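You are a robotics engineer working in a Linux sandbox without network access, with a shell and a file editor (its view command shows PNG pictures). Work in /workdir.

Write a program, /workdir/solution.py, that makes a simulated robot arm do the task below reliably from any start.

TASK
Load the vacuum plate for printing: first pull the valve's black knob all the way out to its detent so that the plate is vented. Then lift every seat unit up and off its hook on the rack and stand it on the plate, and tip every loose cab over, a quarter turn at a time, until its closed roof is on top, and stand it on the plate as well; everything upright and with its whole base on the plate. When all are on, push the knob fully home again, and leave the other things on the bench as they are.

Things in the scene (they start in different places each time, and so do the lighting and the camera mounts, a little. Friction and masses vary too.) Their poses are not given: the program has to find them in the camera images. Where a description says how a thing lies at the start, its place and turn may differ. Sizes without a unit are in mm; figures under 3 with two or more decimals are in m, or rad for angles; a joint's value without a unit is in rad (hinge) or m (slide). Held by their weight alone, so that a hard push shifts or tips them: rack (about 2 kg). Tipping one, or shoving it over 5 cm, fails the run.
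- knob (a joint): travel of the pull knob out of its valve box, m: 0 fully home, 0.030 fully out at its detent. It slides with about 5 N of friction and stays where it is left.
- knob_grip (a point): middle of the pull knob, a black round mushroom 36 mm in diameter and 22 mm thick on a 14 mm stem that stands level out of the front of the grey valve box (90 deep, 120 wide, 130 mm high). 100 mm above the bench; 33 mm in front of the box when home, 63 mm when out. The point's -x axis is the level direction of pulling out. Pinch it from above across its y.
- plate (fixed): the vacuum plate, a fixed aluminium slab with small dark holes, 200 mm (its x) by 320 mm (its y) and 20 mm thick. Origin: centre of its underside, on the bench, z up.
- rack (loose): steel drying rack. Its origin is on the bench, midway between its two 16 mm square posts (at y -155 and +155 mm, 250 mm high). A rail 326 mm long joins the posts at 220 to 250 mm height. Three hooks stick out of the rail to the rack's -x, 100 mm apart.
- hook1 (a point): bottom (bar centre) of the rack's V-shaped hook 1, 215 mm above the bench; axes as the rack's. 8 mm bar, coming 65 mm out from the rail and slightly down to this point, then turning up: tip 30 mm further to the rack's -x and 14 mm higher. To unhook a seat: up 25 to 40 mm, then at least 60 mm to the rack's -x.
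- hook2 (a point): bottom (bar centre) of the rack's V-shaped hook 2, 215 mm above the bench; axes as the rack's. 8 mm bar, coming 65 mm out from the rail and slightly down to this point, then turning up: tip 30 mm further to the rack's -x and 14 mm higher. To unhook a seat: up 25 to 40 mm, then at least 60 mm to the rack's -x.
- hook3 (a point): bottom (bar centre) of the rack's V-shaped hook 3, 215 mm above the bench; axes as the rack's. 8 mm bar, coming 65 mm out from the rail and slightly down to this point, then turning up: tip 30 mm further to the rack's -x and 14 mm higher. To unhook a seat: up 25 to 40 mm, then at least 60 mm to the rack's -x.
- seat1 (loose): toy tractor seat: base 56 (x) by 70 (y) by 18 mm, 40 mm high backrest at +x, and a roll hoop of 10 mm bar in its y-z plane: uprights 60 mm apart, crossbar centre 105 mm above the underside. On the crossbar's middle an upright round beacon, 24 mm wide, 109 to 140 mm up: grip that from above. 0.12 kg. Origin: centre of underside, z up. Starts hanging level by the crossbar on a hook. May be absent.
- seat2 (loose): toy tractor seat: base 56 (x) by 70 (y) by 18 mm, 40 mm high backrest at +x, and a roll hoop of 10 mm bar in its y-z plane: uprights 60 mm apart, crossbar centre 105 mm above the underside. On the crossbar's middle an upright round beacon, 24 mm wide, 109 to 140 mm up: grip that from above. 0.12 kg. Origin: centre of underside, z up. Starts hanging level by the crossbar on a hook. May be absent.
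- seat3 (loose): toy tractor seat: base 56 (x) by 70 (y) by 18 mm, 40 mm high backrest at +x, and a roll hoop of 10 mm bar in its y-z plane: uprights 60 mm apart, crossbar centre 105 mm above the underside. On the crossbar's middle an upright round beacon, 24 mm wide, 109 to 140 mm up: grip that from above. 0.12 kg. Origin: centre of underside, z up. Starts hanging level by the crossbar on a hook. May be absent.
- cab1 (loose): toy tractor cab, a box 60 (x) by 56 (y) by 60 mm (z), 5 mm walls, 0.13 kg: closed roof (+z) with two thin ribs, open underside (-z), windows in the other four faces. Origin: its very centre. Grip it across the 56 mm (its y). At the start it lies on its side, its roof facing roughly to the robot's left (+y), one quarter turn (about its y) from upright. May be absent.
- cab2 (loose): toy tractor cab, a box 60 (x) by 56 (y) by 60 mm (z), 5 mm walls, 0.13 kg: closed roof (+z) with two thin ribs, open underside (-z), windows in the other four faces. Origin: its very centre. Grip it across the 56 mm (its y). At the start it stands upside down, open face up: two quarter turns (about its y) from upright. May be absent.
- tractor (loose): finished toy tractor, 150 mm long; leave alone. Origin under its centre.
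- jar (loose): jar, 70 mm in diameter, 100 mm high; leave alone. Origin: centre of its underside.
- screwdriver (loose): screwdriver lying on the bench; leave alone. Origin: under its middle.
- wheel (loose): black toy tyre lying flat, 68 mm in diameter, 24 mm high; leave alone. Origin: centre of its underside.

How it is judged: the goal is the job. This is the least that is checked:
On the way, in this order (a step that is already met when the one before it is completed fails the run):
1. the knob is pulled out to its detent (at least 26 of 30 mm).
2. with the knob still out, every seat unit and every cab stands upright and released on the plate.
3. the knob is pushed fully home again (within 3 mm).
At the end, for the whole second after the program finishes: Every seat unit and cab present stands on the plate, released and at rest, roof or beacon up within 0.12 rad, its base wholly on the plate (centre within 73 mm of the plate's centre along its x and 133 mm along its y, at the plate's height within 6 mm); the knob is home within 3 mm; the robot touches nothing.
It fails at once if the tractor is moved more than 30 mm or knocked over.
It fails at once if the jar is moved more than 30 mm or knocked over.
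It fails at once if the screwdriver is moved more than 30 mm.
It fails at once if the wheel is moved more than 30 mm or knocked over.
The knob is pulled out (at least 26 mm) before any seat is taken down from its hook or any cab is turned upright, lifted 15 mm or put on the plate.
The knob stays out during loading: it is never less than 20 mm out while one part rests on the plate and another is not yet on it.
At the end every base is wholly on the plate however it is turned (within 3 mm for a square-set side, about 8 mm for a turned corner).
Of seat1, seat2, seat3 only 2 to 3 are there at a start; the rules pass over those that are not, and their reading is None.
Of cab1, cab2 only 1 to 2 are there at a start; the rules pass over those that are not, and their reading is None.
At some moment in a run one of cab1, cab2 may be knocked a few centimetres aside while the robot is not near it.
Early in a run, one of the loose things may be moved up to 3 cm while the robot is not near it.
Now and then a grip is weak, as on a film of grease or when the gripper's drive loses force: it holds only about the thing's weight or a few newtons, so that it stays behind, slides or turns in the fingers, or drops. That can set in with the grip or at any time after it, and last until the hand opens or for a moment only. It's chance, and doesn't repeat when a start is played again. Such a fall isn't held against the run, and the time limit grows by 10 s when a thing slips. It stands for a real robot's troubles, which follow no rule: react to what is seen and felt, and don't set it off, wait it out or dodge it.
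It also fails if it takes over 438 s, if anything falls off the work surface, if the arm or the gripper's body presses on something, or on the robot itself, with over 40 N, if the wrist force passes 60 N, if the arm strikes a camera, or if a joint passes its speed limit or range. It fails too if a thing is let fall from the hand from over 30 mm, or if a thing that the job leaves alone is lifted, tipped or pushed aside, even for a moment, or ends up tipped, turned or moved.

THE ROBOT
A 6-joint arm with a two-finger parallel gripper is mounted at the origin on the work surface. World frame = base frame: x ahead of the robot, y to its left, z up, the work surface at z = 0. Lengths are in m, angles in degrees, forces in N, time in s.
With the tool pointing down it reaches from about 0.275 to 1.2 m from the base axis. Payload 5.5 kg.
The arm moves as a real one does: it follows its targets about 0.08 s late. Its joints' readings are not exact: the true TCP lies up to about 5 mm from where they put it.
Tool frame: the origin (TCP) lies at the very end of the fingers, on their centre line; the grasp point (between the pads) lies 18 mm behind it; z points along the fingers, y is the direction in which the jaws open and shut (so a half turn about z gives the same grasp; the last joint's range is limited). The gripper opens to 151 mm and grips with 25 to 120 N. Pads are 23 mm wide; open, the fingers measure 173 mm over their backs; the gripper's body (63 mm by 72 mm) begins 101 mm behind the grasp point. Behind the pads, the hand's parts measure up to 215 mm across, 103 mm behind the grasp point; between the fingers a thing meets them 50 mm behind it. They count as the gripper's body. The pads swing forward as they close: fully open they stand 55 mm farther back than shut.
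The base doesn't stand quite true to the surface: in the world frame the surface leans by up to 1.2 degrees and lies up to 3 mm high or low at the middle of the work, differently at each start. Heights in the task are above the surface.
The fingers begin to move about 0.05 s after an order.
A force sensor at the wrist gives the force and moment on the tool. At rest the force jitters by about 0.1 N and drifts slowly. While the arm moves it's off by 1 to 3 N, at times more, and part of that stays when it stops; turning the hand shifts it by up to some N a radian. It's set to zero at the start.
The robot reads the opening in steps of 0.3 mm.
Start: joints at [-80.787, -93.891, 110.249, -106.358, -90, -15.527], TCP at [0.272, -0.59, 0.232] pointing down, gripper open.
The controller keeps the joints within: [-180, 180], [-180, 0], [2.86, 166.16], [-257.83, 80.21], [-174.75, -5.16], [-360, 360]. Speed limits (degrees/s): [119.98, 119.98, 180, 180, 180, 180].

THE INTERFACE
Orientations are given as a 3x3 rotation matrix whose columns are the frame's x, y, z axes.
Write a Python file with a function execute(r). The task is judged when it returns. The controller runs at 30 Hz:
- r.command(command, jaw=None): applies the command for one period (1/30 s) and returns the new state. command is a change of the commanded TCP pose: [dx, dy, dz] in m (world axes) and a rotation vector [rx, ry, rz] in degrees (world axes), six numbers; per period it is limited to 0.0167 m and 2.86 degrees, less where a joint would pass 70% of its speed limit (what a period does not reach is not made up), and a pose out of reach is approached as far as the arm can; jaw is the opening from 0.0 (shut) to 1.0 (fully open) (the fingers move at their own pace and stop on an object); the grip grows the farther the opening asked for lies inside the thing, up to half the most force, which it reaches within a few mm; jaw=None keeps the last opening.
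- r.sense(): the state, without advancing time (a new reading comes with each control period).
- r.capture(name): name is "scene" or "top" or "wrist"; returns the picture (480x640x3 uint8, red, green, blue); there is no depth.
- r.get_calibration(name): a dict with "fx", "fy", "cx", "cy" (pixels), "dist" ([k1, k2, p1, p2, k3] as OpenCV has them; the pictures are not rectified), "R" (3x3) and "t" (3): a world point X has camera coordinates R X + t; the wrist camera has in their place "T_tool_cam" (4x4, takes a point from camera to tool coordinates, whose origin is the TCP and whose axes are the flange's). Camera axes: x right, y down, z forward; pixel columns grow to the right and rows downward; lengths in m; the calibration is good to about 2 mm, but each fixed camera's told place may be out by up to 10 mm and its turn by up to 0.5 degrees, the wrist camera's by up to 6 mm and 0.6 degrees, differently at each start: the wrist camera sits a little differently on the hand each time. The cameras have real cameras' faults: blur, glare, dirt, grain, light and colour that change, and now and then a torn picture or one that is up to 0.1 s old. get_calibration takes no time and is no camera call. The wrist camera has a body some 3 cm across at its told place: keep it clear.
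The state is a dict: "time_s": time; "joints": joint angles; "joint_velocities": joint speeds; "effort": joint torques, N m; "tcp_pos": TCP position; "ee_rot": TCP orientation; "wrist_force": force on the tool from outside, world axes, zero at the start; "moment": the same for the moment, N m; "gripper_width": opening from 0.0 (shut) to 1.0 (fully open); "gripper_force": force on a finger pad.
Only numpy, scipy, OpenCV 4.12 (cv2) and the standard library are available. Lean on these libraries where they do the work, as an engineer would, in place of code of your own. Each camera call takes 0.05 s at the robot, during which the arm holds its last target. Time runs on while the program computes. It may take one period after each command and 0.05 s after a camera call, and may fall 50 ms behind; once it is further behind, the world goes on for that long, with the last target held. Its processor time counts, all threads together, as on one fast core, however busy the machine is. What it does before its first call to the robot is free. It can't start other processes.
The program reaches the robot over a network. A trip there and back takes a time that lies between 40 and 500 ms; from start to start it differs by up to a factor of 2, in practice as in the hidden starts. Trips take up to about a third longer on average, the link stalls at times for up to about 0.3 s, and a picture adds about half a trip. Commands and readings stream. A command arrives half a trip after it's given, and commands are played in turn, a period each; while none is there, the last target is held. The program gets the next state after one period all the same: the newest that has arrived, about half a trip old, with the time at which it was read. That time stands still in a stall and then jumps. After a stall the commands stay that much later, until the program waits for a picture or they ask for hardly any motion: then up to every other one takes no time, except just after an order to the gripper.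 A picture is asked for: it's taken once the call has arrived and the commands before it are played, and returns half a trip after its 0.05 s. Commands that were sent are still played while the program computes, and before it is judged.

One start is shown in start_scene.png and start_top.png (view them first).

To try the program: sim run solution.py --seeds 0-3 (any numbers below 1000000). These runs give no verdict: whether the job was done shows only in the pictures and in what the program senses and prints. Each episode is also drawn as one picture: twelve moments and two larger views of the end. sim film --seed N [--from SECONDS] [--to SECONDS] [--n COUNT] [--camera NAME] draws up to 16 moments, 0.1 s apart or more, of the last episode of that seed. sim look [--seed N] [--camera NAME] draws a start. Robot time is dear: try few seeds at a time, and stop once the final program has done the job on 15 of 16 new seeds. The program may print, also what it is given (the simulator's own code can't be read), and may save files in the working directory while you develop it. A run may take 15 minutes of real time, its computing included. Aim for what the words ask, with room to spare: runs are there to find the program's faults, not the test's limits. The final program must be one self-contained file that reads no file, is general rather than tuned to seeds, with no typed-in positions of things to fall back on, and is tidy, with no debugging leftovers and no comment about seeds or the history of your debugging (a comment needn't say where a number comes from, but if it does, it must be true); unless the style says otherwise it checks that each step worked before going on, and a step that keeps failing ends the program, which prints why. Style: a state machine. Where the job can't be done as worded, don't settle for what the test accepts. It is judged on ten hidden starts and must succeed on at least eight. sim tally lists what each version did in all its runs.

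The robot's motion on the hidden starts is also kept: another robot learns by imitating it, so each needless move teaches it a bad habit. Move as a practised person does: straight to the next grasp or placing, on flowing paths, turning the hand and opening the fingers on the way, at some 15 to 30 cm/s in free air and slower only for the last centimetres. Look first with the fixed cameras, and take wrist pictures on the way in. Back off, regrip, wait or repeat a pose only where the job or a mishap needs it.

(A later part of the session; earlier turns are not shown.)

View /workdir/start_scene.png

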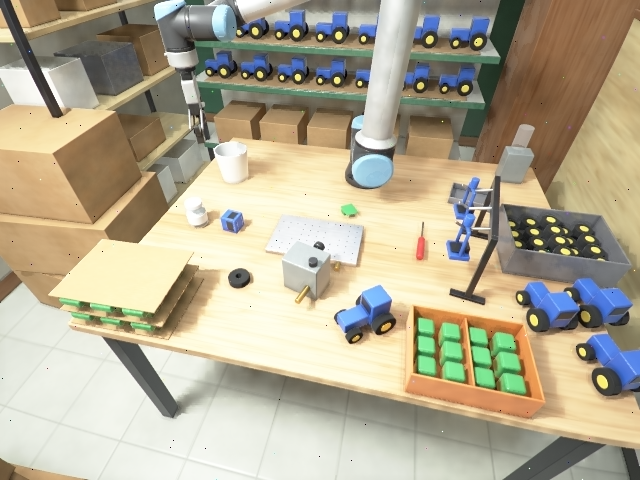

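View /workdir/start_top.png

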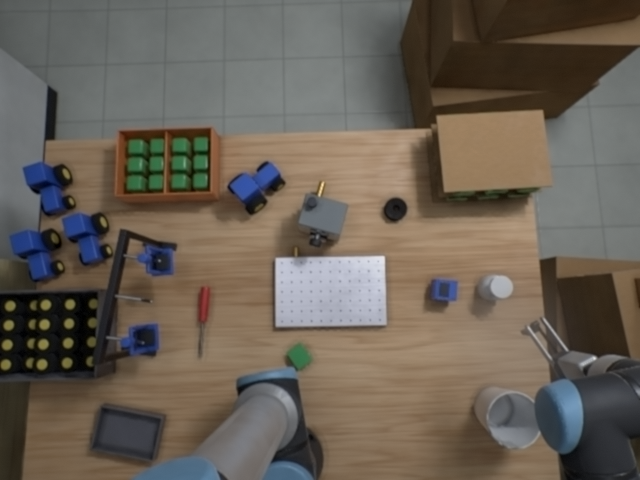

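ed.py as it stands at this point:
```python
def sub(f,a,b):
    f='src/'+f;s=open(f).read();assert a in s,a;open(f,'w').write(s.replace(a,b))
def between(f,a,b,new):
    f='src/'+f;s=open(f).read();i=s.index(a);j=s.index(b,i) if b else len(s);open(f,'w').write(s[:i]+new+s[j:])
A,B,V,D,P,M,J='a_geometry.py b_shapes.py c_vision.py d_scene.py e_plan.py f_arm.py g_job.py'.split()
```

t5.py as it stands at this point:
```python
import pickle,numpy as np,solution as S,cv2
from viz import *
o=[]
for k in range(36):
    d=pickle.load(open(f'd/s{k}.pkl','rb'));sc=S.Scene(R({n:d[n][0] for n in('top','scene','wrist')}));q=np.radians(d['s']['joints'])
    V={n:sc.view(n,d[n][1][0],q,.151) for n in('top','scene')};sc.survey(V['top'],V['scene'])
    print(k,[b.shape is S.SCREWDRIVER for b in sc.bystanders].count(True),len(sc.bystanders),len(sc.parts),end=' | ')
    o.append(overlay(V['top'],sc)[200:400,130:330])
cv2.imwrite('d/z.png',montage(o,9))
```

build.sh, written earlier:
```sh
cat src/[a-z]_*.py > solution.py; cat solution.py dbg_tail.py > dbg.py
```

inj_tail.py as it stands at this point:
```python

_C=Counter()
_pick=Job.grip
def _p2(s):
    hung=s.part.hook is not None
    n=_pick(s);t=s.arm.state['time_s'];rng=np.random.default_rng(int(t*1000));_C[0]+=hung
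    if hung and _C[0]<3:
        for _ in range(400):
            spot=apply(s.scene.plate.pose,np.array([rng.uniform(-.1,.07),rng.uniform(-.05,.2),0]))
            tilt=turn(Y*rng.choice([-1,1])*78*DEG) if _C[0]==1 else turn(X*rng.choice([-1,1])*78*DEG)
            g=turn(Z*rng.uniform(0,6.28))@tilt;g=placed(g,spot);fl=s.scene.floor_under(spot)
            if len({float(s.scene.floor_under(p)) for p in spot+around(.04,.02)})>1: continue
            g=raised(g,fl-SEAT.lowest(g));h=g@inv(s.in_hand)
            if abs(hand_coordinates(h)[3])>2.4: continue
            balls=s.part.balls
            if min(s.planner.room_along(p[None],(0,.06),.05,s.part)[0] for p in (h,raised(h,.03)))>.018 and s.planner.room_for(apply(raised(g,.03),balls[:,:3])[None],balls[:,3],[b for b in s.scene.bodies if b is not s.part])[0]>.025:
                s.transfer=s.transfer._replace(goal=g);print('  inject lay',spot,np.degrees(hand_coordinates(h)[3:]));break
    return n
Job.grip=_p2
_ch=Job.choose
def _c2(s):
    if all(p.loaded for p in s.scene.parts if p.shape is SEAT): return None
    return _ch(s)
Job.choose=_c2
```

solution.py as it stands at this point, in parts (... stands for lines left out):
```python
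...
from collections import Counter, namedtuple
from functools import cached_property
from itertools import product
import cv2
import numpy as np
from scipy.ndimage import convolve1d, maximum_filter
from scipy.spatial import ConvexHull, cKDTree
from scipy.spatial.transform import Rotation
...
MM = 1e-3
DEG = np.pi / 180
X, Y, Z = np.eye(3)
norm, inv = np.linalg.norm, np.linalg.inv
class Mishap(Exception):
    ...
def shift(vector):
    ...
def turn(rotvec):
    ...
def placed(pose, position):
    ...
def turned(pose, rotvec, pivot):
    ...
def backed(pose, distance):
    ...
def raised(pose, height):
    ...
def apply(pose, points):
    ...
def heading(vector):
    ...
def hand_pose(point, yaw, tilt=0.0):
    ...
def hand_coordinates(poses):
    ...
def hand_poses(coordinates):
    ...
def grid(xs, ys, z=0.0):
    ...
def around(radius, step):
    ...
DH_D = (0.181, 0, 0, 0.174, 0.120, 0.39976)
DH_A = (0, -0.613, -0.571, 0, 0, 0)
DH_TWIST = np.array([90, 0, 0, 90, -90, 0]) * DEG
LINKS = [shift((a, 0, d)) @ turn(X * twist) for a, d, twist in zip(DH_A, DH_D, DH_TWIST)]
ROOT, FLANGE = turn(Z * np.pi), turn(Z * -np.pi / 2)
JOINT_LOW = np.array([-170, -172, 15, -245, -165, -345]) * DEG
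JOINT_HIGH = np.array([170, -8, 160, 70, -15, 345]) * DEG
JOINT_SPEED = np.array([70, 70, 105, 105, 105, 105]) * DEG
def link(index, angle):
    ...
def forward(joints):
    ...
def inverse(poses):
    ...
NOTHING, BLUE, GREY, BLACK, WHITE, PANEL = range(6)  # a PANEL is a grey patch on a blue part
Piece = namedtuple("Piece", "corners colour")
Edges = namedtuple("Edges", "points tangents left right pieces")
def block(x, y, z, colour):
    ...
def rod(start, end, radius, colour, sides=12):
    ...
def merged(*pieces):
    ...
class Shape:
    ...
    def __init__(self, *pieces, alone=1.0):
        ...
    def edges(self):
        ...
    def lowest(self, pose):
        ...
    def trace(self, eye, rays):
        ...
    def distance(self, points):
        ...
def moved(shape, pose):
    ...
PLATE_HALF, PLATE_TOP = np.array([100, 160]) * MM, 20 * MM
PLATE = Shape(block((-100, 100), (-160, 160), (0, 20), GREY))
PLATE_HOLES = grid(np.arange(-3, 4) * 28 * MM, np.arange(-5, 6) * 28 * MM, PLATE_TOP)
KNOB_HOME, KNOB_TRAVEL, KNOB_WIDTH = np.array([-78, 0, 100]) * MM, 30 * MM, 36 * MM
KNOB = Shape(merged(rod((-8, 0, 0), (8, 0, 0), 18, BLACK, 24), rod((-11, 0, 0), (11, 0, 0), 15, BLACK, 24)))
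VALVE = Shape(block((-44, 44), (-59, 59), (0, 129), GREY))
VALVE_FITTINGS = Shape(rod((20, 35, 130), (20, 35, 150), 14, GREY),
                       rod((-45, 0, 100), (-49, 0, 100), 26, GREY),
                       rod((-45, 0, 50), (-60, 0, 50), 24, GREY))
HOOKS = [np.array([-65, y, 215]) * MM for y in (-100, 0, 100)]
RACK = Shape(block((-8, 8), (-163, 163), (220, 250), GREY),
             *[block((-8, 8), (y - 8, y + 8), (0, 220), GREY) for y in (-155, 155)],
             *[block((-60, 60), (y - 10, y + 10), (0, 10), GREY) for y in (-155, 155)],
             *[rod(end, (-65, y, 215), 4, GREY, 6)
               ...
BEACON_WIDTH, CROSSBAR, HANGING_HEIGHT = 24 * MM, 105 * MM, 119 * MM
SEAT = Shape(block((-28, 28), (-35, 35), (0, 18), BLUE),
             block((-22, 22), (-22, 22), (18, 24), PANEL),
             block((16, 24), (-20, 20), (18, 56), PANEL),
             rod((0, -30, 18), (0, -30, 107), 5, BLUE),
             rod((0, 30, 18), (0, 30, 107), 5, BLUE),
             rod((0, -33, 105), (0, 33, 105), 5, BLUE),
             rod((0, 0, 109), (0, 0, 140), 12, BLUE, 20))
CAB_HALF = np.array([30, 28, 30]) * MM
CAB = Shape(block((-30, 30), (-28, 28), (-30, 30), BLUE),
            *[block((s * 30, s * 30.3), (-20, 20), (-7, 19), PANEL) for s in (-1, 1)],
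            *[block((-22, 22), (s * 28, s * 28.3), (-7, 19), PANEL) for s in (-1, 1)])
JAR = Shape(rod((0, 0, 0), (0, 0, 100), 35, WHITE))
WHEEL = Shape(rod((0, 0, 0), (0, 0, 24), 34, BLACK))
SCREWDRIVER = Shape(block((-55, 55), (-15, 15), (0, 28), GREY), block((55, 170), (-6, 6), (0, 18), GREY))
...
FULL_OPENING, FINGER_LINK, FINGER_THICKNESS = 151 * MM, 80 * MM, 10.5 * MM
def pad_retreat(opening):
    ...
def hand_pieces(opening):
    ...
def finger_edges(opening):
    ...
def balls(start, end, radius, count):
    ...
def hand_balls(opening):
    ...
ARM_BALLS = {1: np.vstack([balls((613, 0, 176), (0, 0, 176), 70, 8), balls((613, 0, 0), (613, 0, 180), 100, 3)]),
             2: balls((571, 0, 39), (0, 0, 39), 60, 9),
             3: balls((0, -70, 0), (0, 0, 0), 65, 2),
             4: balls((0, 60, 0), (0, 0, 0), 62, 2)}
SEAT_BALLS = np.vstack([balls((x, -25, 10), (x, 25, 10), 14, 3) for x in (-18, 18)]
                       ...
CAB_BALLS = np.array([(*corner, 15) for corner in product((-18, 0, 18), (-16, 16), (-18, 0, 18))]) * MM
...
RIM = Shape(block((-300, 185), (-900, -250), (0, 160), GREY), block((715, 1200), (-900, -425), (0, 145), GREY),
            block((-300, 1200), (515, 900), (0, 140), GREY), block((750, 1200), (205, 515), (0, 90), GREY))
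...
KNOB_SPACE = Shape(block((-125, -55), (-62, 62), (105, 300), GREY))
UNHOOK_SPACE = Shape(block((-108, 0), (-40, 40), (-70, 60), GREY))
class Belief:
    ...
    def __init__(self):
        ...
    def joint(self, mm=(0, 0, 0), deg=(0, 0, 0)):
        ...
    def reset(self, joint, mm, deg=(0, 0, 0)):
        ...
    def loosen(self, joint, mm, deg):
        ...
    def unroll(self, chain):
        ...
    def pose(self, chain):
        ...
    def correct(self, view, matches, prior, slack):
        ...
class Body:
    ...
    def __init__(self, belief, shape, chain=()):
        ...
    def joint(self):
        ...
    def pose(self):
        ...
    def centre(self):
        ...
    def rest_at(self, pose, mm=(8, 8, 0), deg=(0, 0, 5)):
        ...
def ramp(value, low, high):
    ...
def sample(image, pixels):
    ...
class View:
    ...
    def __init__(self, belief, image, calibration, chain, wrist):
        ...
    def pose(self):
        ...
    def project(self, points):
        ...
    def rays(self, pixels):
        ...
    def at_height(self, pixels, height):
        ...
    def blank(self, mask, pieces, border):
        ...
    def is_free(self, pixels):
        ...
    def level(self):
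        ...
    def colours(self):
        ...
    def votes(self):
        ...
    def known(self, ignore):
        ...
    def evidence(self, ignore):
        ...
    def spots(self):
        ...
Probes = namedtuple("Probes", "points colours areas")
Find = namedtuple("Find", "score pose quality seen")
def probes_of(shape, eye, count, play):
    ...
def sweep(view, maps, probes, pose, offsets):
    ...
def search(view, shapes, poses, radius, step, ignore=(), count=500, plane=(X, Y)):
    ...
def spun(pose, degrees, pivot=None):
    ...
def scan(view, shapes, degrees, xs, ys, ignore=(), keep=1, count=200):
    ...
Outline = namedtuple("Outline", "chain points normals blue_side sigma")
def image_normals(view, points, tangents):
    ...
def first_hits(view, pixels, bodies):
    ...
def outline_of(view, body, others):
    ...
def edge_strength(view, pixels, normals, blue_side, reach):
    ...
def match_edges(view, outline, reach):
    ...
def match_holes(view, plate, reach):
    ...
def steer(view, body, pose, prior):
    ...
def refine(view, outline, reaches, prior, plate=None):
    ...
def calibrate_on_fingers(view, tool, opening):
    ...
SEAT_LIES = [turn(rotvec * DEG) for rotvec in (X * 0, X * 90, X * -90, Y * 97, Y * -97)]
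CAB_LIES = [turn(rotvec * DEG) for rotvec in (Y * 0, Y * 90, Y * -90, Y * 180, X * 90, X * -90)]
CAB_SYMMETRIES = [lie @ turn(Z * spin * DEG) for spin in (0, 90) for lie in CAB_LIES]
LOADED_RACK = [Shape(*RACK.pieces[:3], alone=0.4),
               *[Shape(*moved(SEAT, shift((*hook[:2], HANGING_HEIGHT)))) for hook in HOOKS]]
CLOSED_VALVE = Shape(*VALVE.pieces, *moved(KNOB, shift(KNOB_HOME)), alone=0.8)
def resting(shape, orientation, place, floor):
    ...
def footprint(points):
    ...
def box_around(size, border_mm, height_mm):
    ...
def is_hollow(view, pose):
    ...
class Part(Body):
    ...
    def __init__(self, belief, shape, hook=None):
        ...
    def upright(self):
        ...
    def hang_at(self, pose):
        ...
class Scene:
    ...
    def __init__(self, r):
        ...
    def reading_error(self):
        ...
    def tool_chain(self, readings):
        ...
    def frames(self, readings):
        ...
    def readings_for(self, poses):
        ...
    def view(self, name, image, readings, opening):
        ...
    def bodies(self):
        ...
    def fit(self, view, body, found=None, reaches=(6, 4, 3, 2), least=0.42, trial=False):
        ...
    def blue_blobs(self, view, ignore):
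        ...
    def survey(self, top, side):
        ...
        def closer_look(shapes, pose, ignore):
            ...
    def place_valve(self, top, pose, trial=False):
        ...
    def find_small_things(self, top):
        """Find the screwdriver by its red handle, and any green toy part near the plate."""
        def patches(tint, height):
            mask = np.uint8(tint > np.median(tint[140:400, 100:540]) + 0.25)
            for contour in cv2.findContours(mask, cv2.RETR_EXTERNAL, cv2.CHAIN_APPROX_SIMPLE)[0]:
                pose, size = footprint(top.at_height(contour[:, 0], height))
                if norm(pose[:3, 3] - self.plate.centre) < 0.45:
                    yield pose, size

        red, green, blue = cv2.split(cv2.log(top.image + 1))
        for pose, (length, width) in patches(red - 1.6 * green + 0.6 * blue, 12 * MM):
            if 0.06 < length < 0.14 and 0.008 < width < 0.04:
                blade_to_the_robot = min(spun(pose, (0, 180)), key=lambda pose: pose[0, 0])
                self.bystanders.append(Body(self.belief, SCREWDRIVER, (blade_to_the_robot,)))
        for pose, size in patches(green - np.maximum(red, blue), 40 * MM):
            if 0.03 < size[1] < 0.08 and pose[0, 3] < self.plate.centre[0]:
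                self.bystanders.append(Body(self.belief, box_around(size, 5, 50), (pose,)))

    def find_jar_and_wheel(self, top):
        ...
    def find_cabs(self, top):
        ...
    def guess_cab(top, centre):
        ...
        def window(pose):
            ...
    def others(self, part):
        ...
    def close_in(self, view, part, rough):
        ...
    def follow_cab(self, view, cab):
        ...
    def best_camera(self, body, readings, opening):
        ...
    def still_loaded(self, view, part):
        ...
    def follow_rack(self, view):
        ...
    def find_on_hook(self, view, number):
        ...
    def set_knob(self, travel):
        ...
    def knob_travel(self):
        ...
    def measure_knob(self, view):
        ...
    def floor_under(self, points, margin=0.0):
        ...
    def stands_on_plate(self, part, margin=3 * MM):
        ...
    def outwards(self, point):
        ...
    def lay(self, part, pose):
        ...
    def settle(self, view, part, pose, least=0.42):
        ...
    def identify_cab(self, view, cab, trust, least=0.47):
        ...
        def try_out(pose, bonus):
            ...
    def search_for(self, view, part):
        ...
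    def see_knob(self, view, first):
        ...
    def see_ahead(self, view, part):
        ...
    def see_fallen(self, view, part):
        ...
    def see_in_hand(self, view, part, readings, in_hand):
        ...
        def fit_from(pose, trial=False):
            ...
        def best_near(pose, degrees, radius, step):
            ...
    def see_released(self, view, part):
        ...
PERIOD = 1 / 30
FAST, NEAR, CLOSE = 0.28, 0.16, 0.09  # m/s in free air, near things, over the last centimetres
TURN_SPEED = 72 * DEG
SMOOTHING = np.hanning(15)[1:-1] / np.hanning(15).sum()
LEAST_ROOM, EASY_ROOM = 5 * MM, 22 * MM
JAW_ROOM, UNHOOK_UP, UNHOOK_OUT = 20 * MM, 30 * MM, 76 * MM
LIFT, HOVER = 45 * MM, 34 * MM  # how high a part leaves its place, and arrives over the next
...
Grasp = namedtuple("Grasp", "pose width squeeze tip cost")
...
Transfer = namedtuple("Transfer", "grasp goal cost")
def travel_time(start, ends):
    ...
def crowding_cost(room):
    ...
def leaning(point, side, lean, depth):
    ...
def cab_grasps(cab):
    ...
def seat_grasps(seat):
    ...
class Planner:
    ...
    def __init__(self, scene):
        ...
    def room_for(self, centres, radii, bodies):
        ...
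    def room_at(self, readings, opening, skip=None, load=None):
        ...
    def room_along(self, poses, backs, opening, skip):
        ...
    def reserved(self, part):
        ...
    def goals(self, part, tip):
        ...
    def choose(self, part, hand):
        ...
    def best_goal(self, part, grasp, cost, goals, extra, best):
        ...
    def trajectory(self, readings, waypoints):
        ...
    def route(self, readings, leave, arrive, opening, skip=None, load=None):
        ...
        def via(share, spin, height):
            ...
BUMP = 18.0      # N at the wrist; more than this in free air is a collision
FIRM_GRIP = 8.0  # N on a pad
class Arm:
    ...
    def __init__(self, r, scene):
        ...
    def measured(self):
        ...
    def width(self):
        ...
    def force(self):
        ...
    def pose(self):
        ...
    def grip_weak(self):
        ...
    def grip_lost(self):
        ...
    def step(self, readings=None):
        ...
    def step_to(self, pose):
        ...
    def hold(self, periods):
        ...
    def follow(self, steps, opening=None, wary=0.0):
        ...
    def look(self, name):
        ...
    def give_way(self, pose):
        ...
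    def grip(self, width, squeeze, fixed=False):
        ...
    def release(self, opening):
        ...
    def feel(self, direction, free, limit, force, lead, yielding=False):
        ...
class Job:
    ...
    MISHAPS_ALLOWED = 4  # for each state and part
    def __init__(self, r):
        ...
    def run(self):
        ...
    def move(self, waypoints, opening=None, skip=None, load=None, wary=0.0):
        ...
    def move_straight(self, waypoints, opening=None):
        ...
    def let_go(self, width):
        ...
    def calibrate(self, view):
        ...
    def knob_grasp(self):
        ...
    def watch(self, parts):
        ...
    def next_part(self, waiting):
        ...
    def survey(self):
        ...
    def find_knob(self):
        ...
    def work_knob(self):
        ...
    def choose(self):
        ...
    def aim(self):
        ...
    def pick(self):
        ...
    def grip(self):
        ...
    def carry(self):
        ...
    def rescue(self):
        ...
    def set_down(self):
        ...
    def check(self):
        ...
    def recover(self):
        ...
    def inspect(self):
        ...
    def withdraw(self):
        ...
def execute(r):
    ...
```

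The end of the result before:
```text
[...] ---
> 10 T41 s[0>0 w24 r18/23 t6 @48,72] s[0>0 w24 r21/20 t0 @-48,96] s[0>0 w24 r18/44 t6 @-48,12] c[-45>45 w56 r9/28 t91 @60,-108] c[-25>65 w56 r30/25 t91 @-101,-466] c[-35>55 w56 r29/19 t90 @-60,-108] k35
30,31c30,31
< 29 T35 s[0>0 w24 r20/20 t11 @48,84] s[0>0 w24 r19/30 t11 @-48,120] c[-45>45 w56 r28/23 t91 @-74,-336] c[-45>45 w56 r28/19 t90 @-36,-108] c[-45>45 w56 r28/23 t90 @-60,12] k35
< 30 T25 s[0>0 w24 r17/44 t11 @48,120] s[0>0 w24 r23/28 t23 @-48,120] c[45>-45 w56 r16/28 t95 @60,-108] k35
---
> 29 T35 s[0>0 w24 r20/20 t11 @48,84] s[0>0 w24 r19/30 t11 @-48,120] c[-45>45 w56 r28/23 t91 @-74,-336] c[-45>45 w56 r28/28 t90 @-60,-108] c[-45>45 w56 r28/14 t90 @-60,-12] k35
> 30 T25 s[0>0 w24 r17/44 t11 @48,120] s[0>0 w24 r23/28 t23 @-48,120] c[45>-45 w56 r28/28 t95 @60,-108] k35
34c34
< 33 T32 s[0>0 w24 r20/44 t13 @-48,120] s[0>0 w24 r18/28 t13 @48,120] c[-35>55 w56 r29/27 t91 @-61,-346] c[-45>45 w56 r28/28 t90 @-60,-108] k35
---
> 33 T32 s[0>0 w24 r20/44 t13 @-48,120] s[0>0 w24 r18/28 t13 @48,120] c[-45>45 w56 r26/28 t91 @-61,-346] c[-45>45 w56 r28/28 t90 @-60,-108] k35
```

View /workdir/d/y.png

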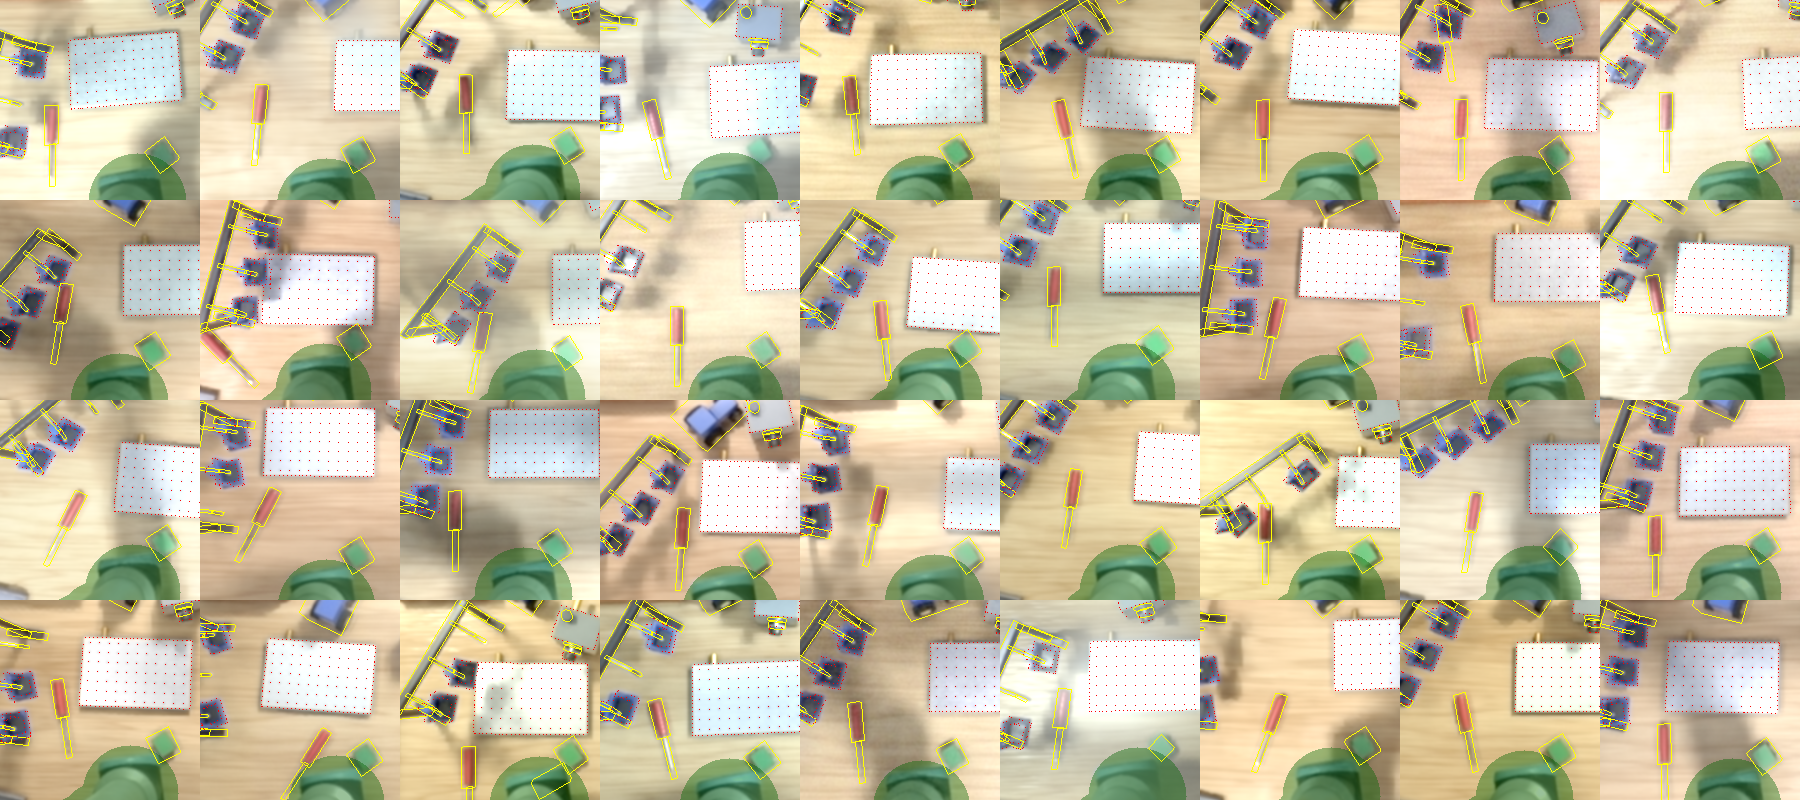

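```bash
cd /workdir && python3 - <<'E'
from ed import *
sub(D,"                if norm(pose[:3, 3] - self.plate.centre) < 0.45:","                if norm(pose[:3, 3] - self.plate.centre) < 0.5 and 0.26 < pose[0, 3] < 0.72:")
sub(D," and pose[0, 3] < self.plate.centre[0]:",":")
E
cat >> inj_tail.py <<'E'
_W=dict(at=None,f=3.0)
_cmd=_Rec.command
def _fake(s,x):
    if _W['at'] is not None and x['time_s']>_W['at'] and x['gripper_force']>3: x=dict(x,gripper_force=_W['f'])
    return x
_Rec.command=lambda s,c,j=None:_fake(s,_cmd(s,c,j))
_sn=_Rec.sense;_Rec.sense=lambda s:_fake(s,_sn(s))
_rel=Arm.release
def _r2(s,o): _W['at']=None;_rel(s,o)
Arm.release=_r2
_g=Arm.grip
def _g2(s,w,*a,**k):
    _g(s,w,*a,**k);_C[w]+=1
    if _C[w]==1 and w==KNOB_WIDTH: _W.update(at=s.state['time_s']+.4,f=3.0);print('  inject weak knob')
    if _C[w]==1 and w==BEACON_WIDTH: _W.update(at=s.state['time_s']+.15,f=0.0);print('  inject lost on hook')
Arm.grip=_g2
E
sed -i 's/hung and _C\[0\]<3/hung and 1<_C[0]<4/; s/_C\[0\]==1 else/_C[0]==3 else/; s/rng.uniform(-.05,.2)/rng.uniform(0,.3)/' inj_tail.py
sh build.sh; python3 t5.py; echo; rm d/run_ff1d* d/run_1206_0* d/run_95ab* d/run_41e6*; sim run inj.py --seeds 51-52 2>&1 | tee d/o51.txt
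```

```text
0 1 6 4 | 1 1 6 3 | 2 2 7 4 | 3 1 5 3 | 4 1 5 4 | 5 1 5 4 | 6 1 5 3 | 7 2 7 4 | 8 1 6 3 | 9 1 6 4 | 10 0 5 5 | 11 1 6 4 | 12 1 6 4 | 13 1 5 4 | 14 1 5 3 | 15 1 6 5 | 16 1 5 3 | 17 1 6 4 | 18 1 6 4 | 19 1 6 4 | 20 1 5 4 | 21 1 6 4 | 22 1 5 5 | 23 1 5 5 | 24 1 6 3 | 25 1 6 5 | 26 1 6 5 | 27 1 5 4 | 28 1 6 3 | 29 0 5 4 | 30 1 6 3 | 31 1 5 5 | 32 1 6 4 | 33 1 6 3 | 34 1 6 5 | 35 1 5 4 | 
seed 51: ran (51.17 s, 3.08 s of it while the program computed)
  peaks (forces smoothed over 0.04 s; joint_speed as a share of its limit): {'wrist_N': 24.9, 'joint_speed': 0.58}
  printed:
    /workdir/d/run_fb7c.pkl
      0.0 survey     0.94 0.86 0.85 0.41 0.41 0.38 0.86
      0.9 find_knob  0.86 0.73
      inject weak knob
      4.6 work_knob  feel(free 28.5 lim 37.0)=None
    7.8 s, work_knob: the knob's end stop was not felt
      7.8 find_knob  0.59
      9.2 work_knob  feel(free 10.6 lim 19.1)=11.2
     13.4 aim       seat 0.88
      inject lost on hook
    18.6 s, carry: the part slipped out of the fingers
     18.6 rescue    seat
     18.6 recover   seat
     20.3 aim       seat 0.87
     25.9 set_down  seat 0.88 0.88 feel(free 25.2 lim 40.0)=28.1
     28.7 check     seat 0.82
     29.3 aim       seat 0.86
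      inject lay [0.42159348 0.15993861 0.        ] [ 91.76984524 -79.27434841   0.35629491]
     37.2 set_down  seat 0.74 0.74 feel(free 31.5 lim 40.0)=38.6
     41.7 check     seat 0.53
     45.8 set_down  seat 0.77 0.77 feel(free 32.0 lim 44.0)=36.0
     49.2 check     seat 0.72
    Done after 49.7 s: 3 parts stand on the plate.
    peak 26 N
seed 52: ran (68.5 s, 3.78 s of it while the program computed)
  peaks (forces smoothed over 0.04 s; joint_speed as a share of its limit): {'wrist_N': 22.88, 'joint_speed': 0.54}
  printed:
    /workdir/d/run_8d8b.pkl
      0.0 survey     0.94 0.85 0.93 0.41 0.43 0.35 0.93
      0.9 find_knob  0.84 0.60
      inject weak knob
      4.2 work_knob  feel(free 28.0 lim 36.5)=None
    7.3 s, work_knob: the knob's end stop was not felt
      7.3 find_knob  0.63
      8.7 work_knob  feel(free 12.5 lim 21.0)=12.8
     12.7 aim       seat 0.82
      inject lost on hook
    18.1 s, carry: the part slipped out of the fingers
     18.1 rescue    seat
     18.1 recover   seat
     19.7 aim       seat 0.89
      inject lay [0.51761516 0.0175456  0.        ] [-111.4853165    -0.41722706  -77.49309343]
     27.2 set_down  seat 0.75 0.75 feel(free 32.0 lim 40.0)=33.3
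     29.6 check     seat 0.33
    30.1 s, check: the seat does not rest as it was set down
     30.1 recover   seat 0.89
     32.4 aim       seat 0.73
     39.4 set_down  seat 0.82 0.82 feel(free 32.0 lim 44.6)=36.5
     42.8 check     seat 0.65
     43.3 aim       seat 0.82
     51.0 set_down  seat 0.77 0.77 feel(free 28.2 lim 40.0)=34.3
     55.0 check     seat 0.72
     55.5 aim       seat 0.79
     62.6 set_down  seat 0.79 0.79 feel(free 28.3 lim 40.0)=34.3
     66.5 check     seat 0.72
    Done after 67.0 s: 5 parts stand on the plate.
    peak 25 N
seed 51 drawn, picture: /workdir/pics/film_58_51.png
seed 52 drawn, picture: /workdir/pics/film_58_52.png
2 run
```

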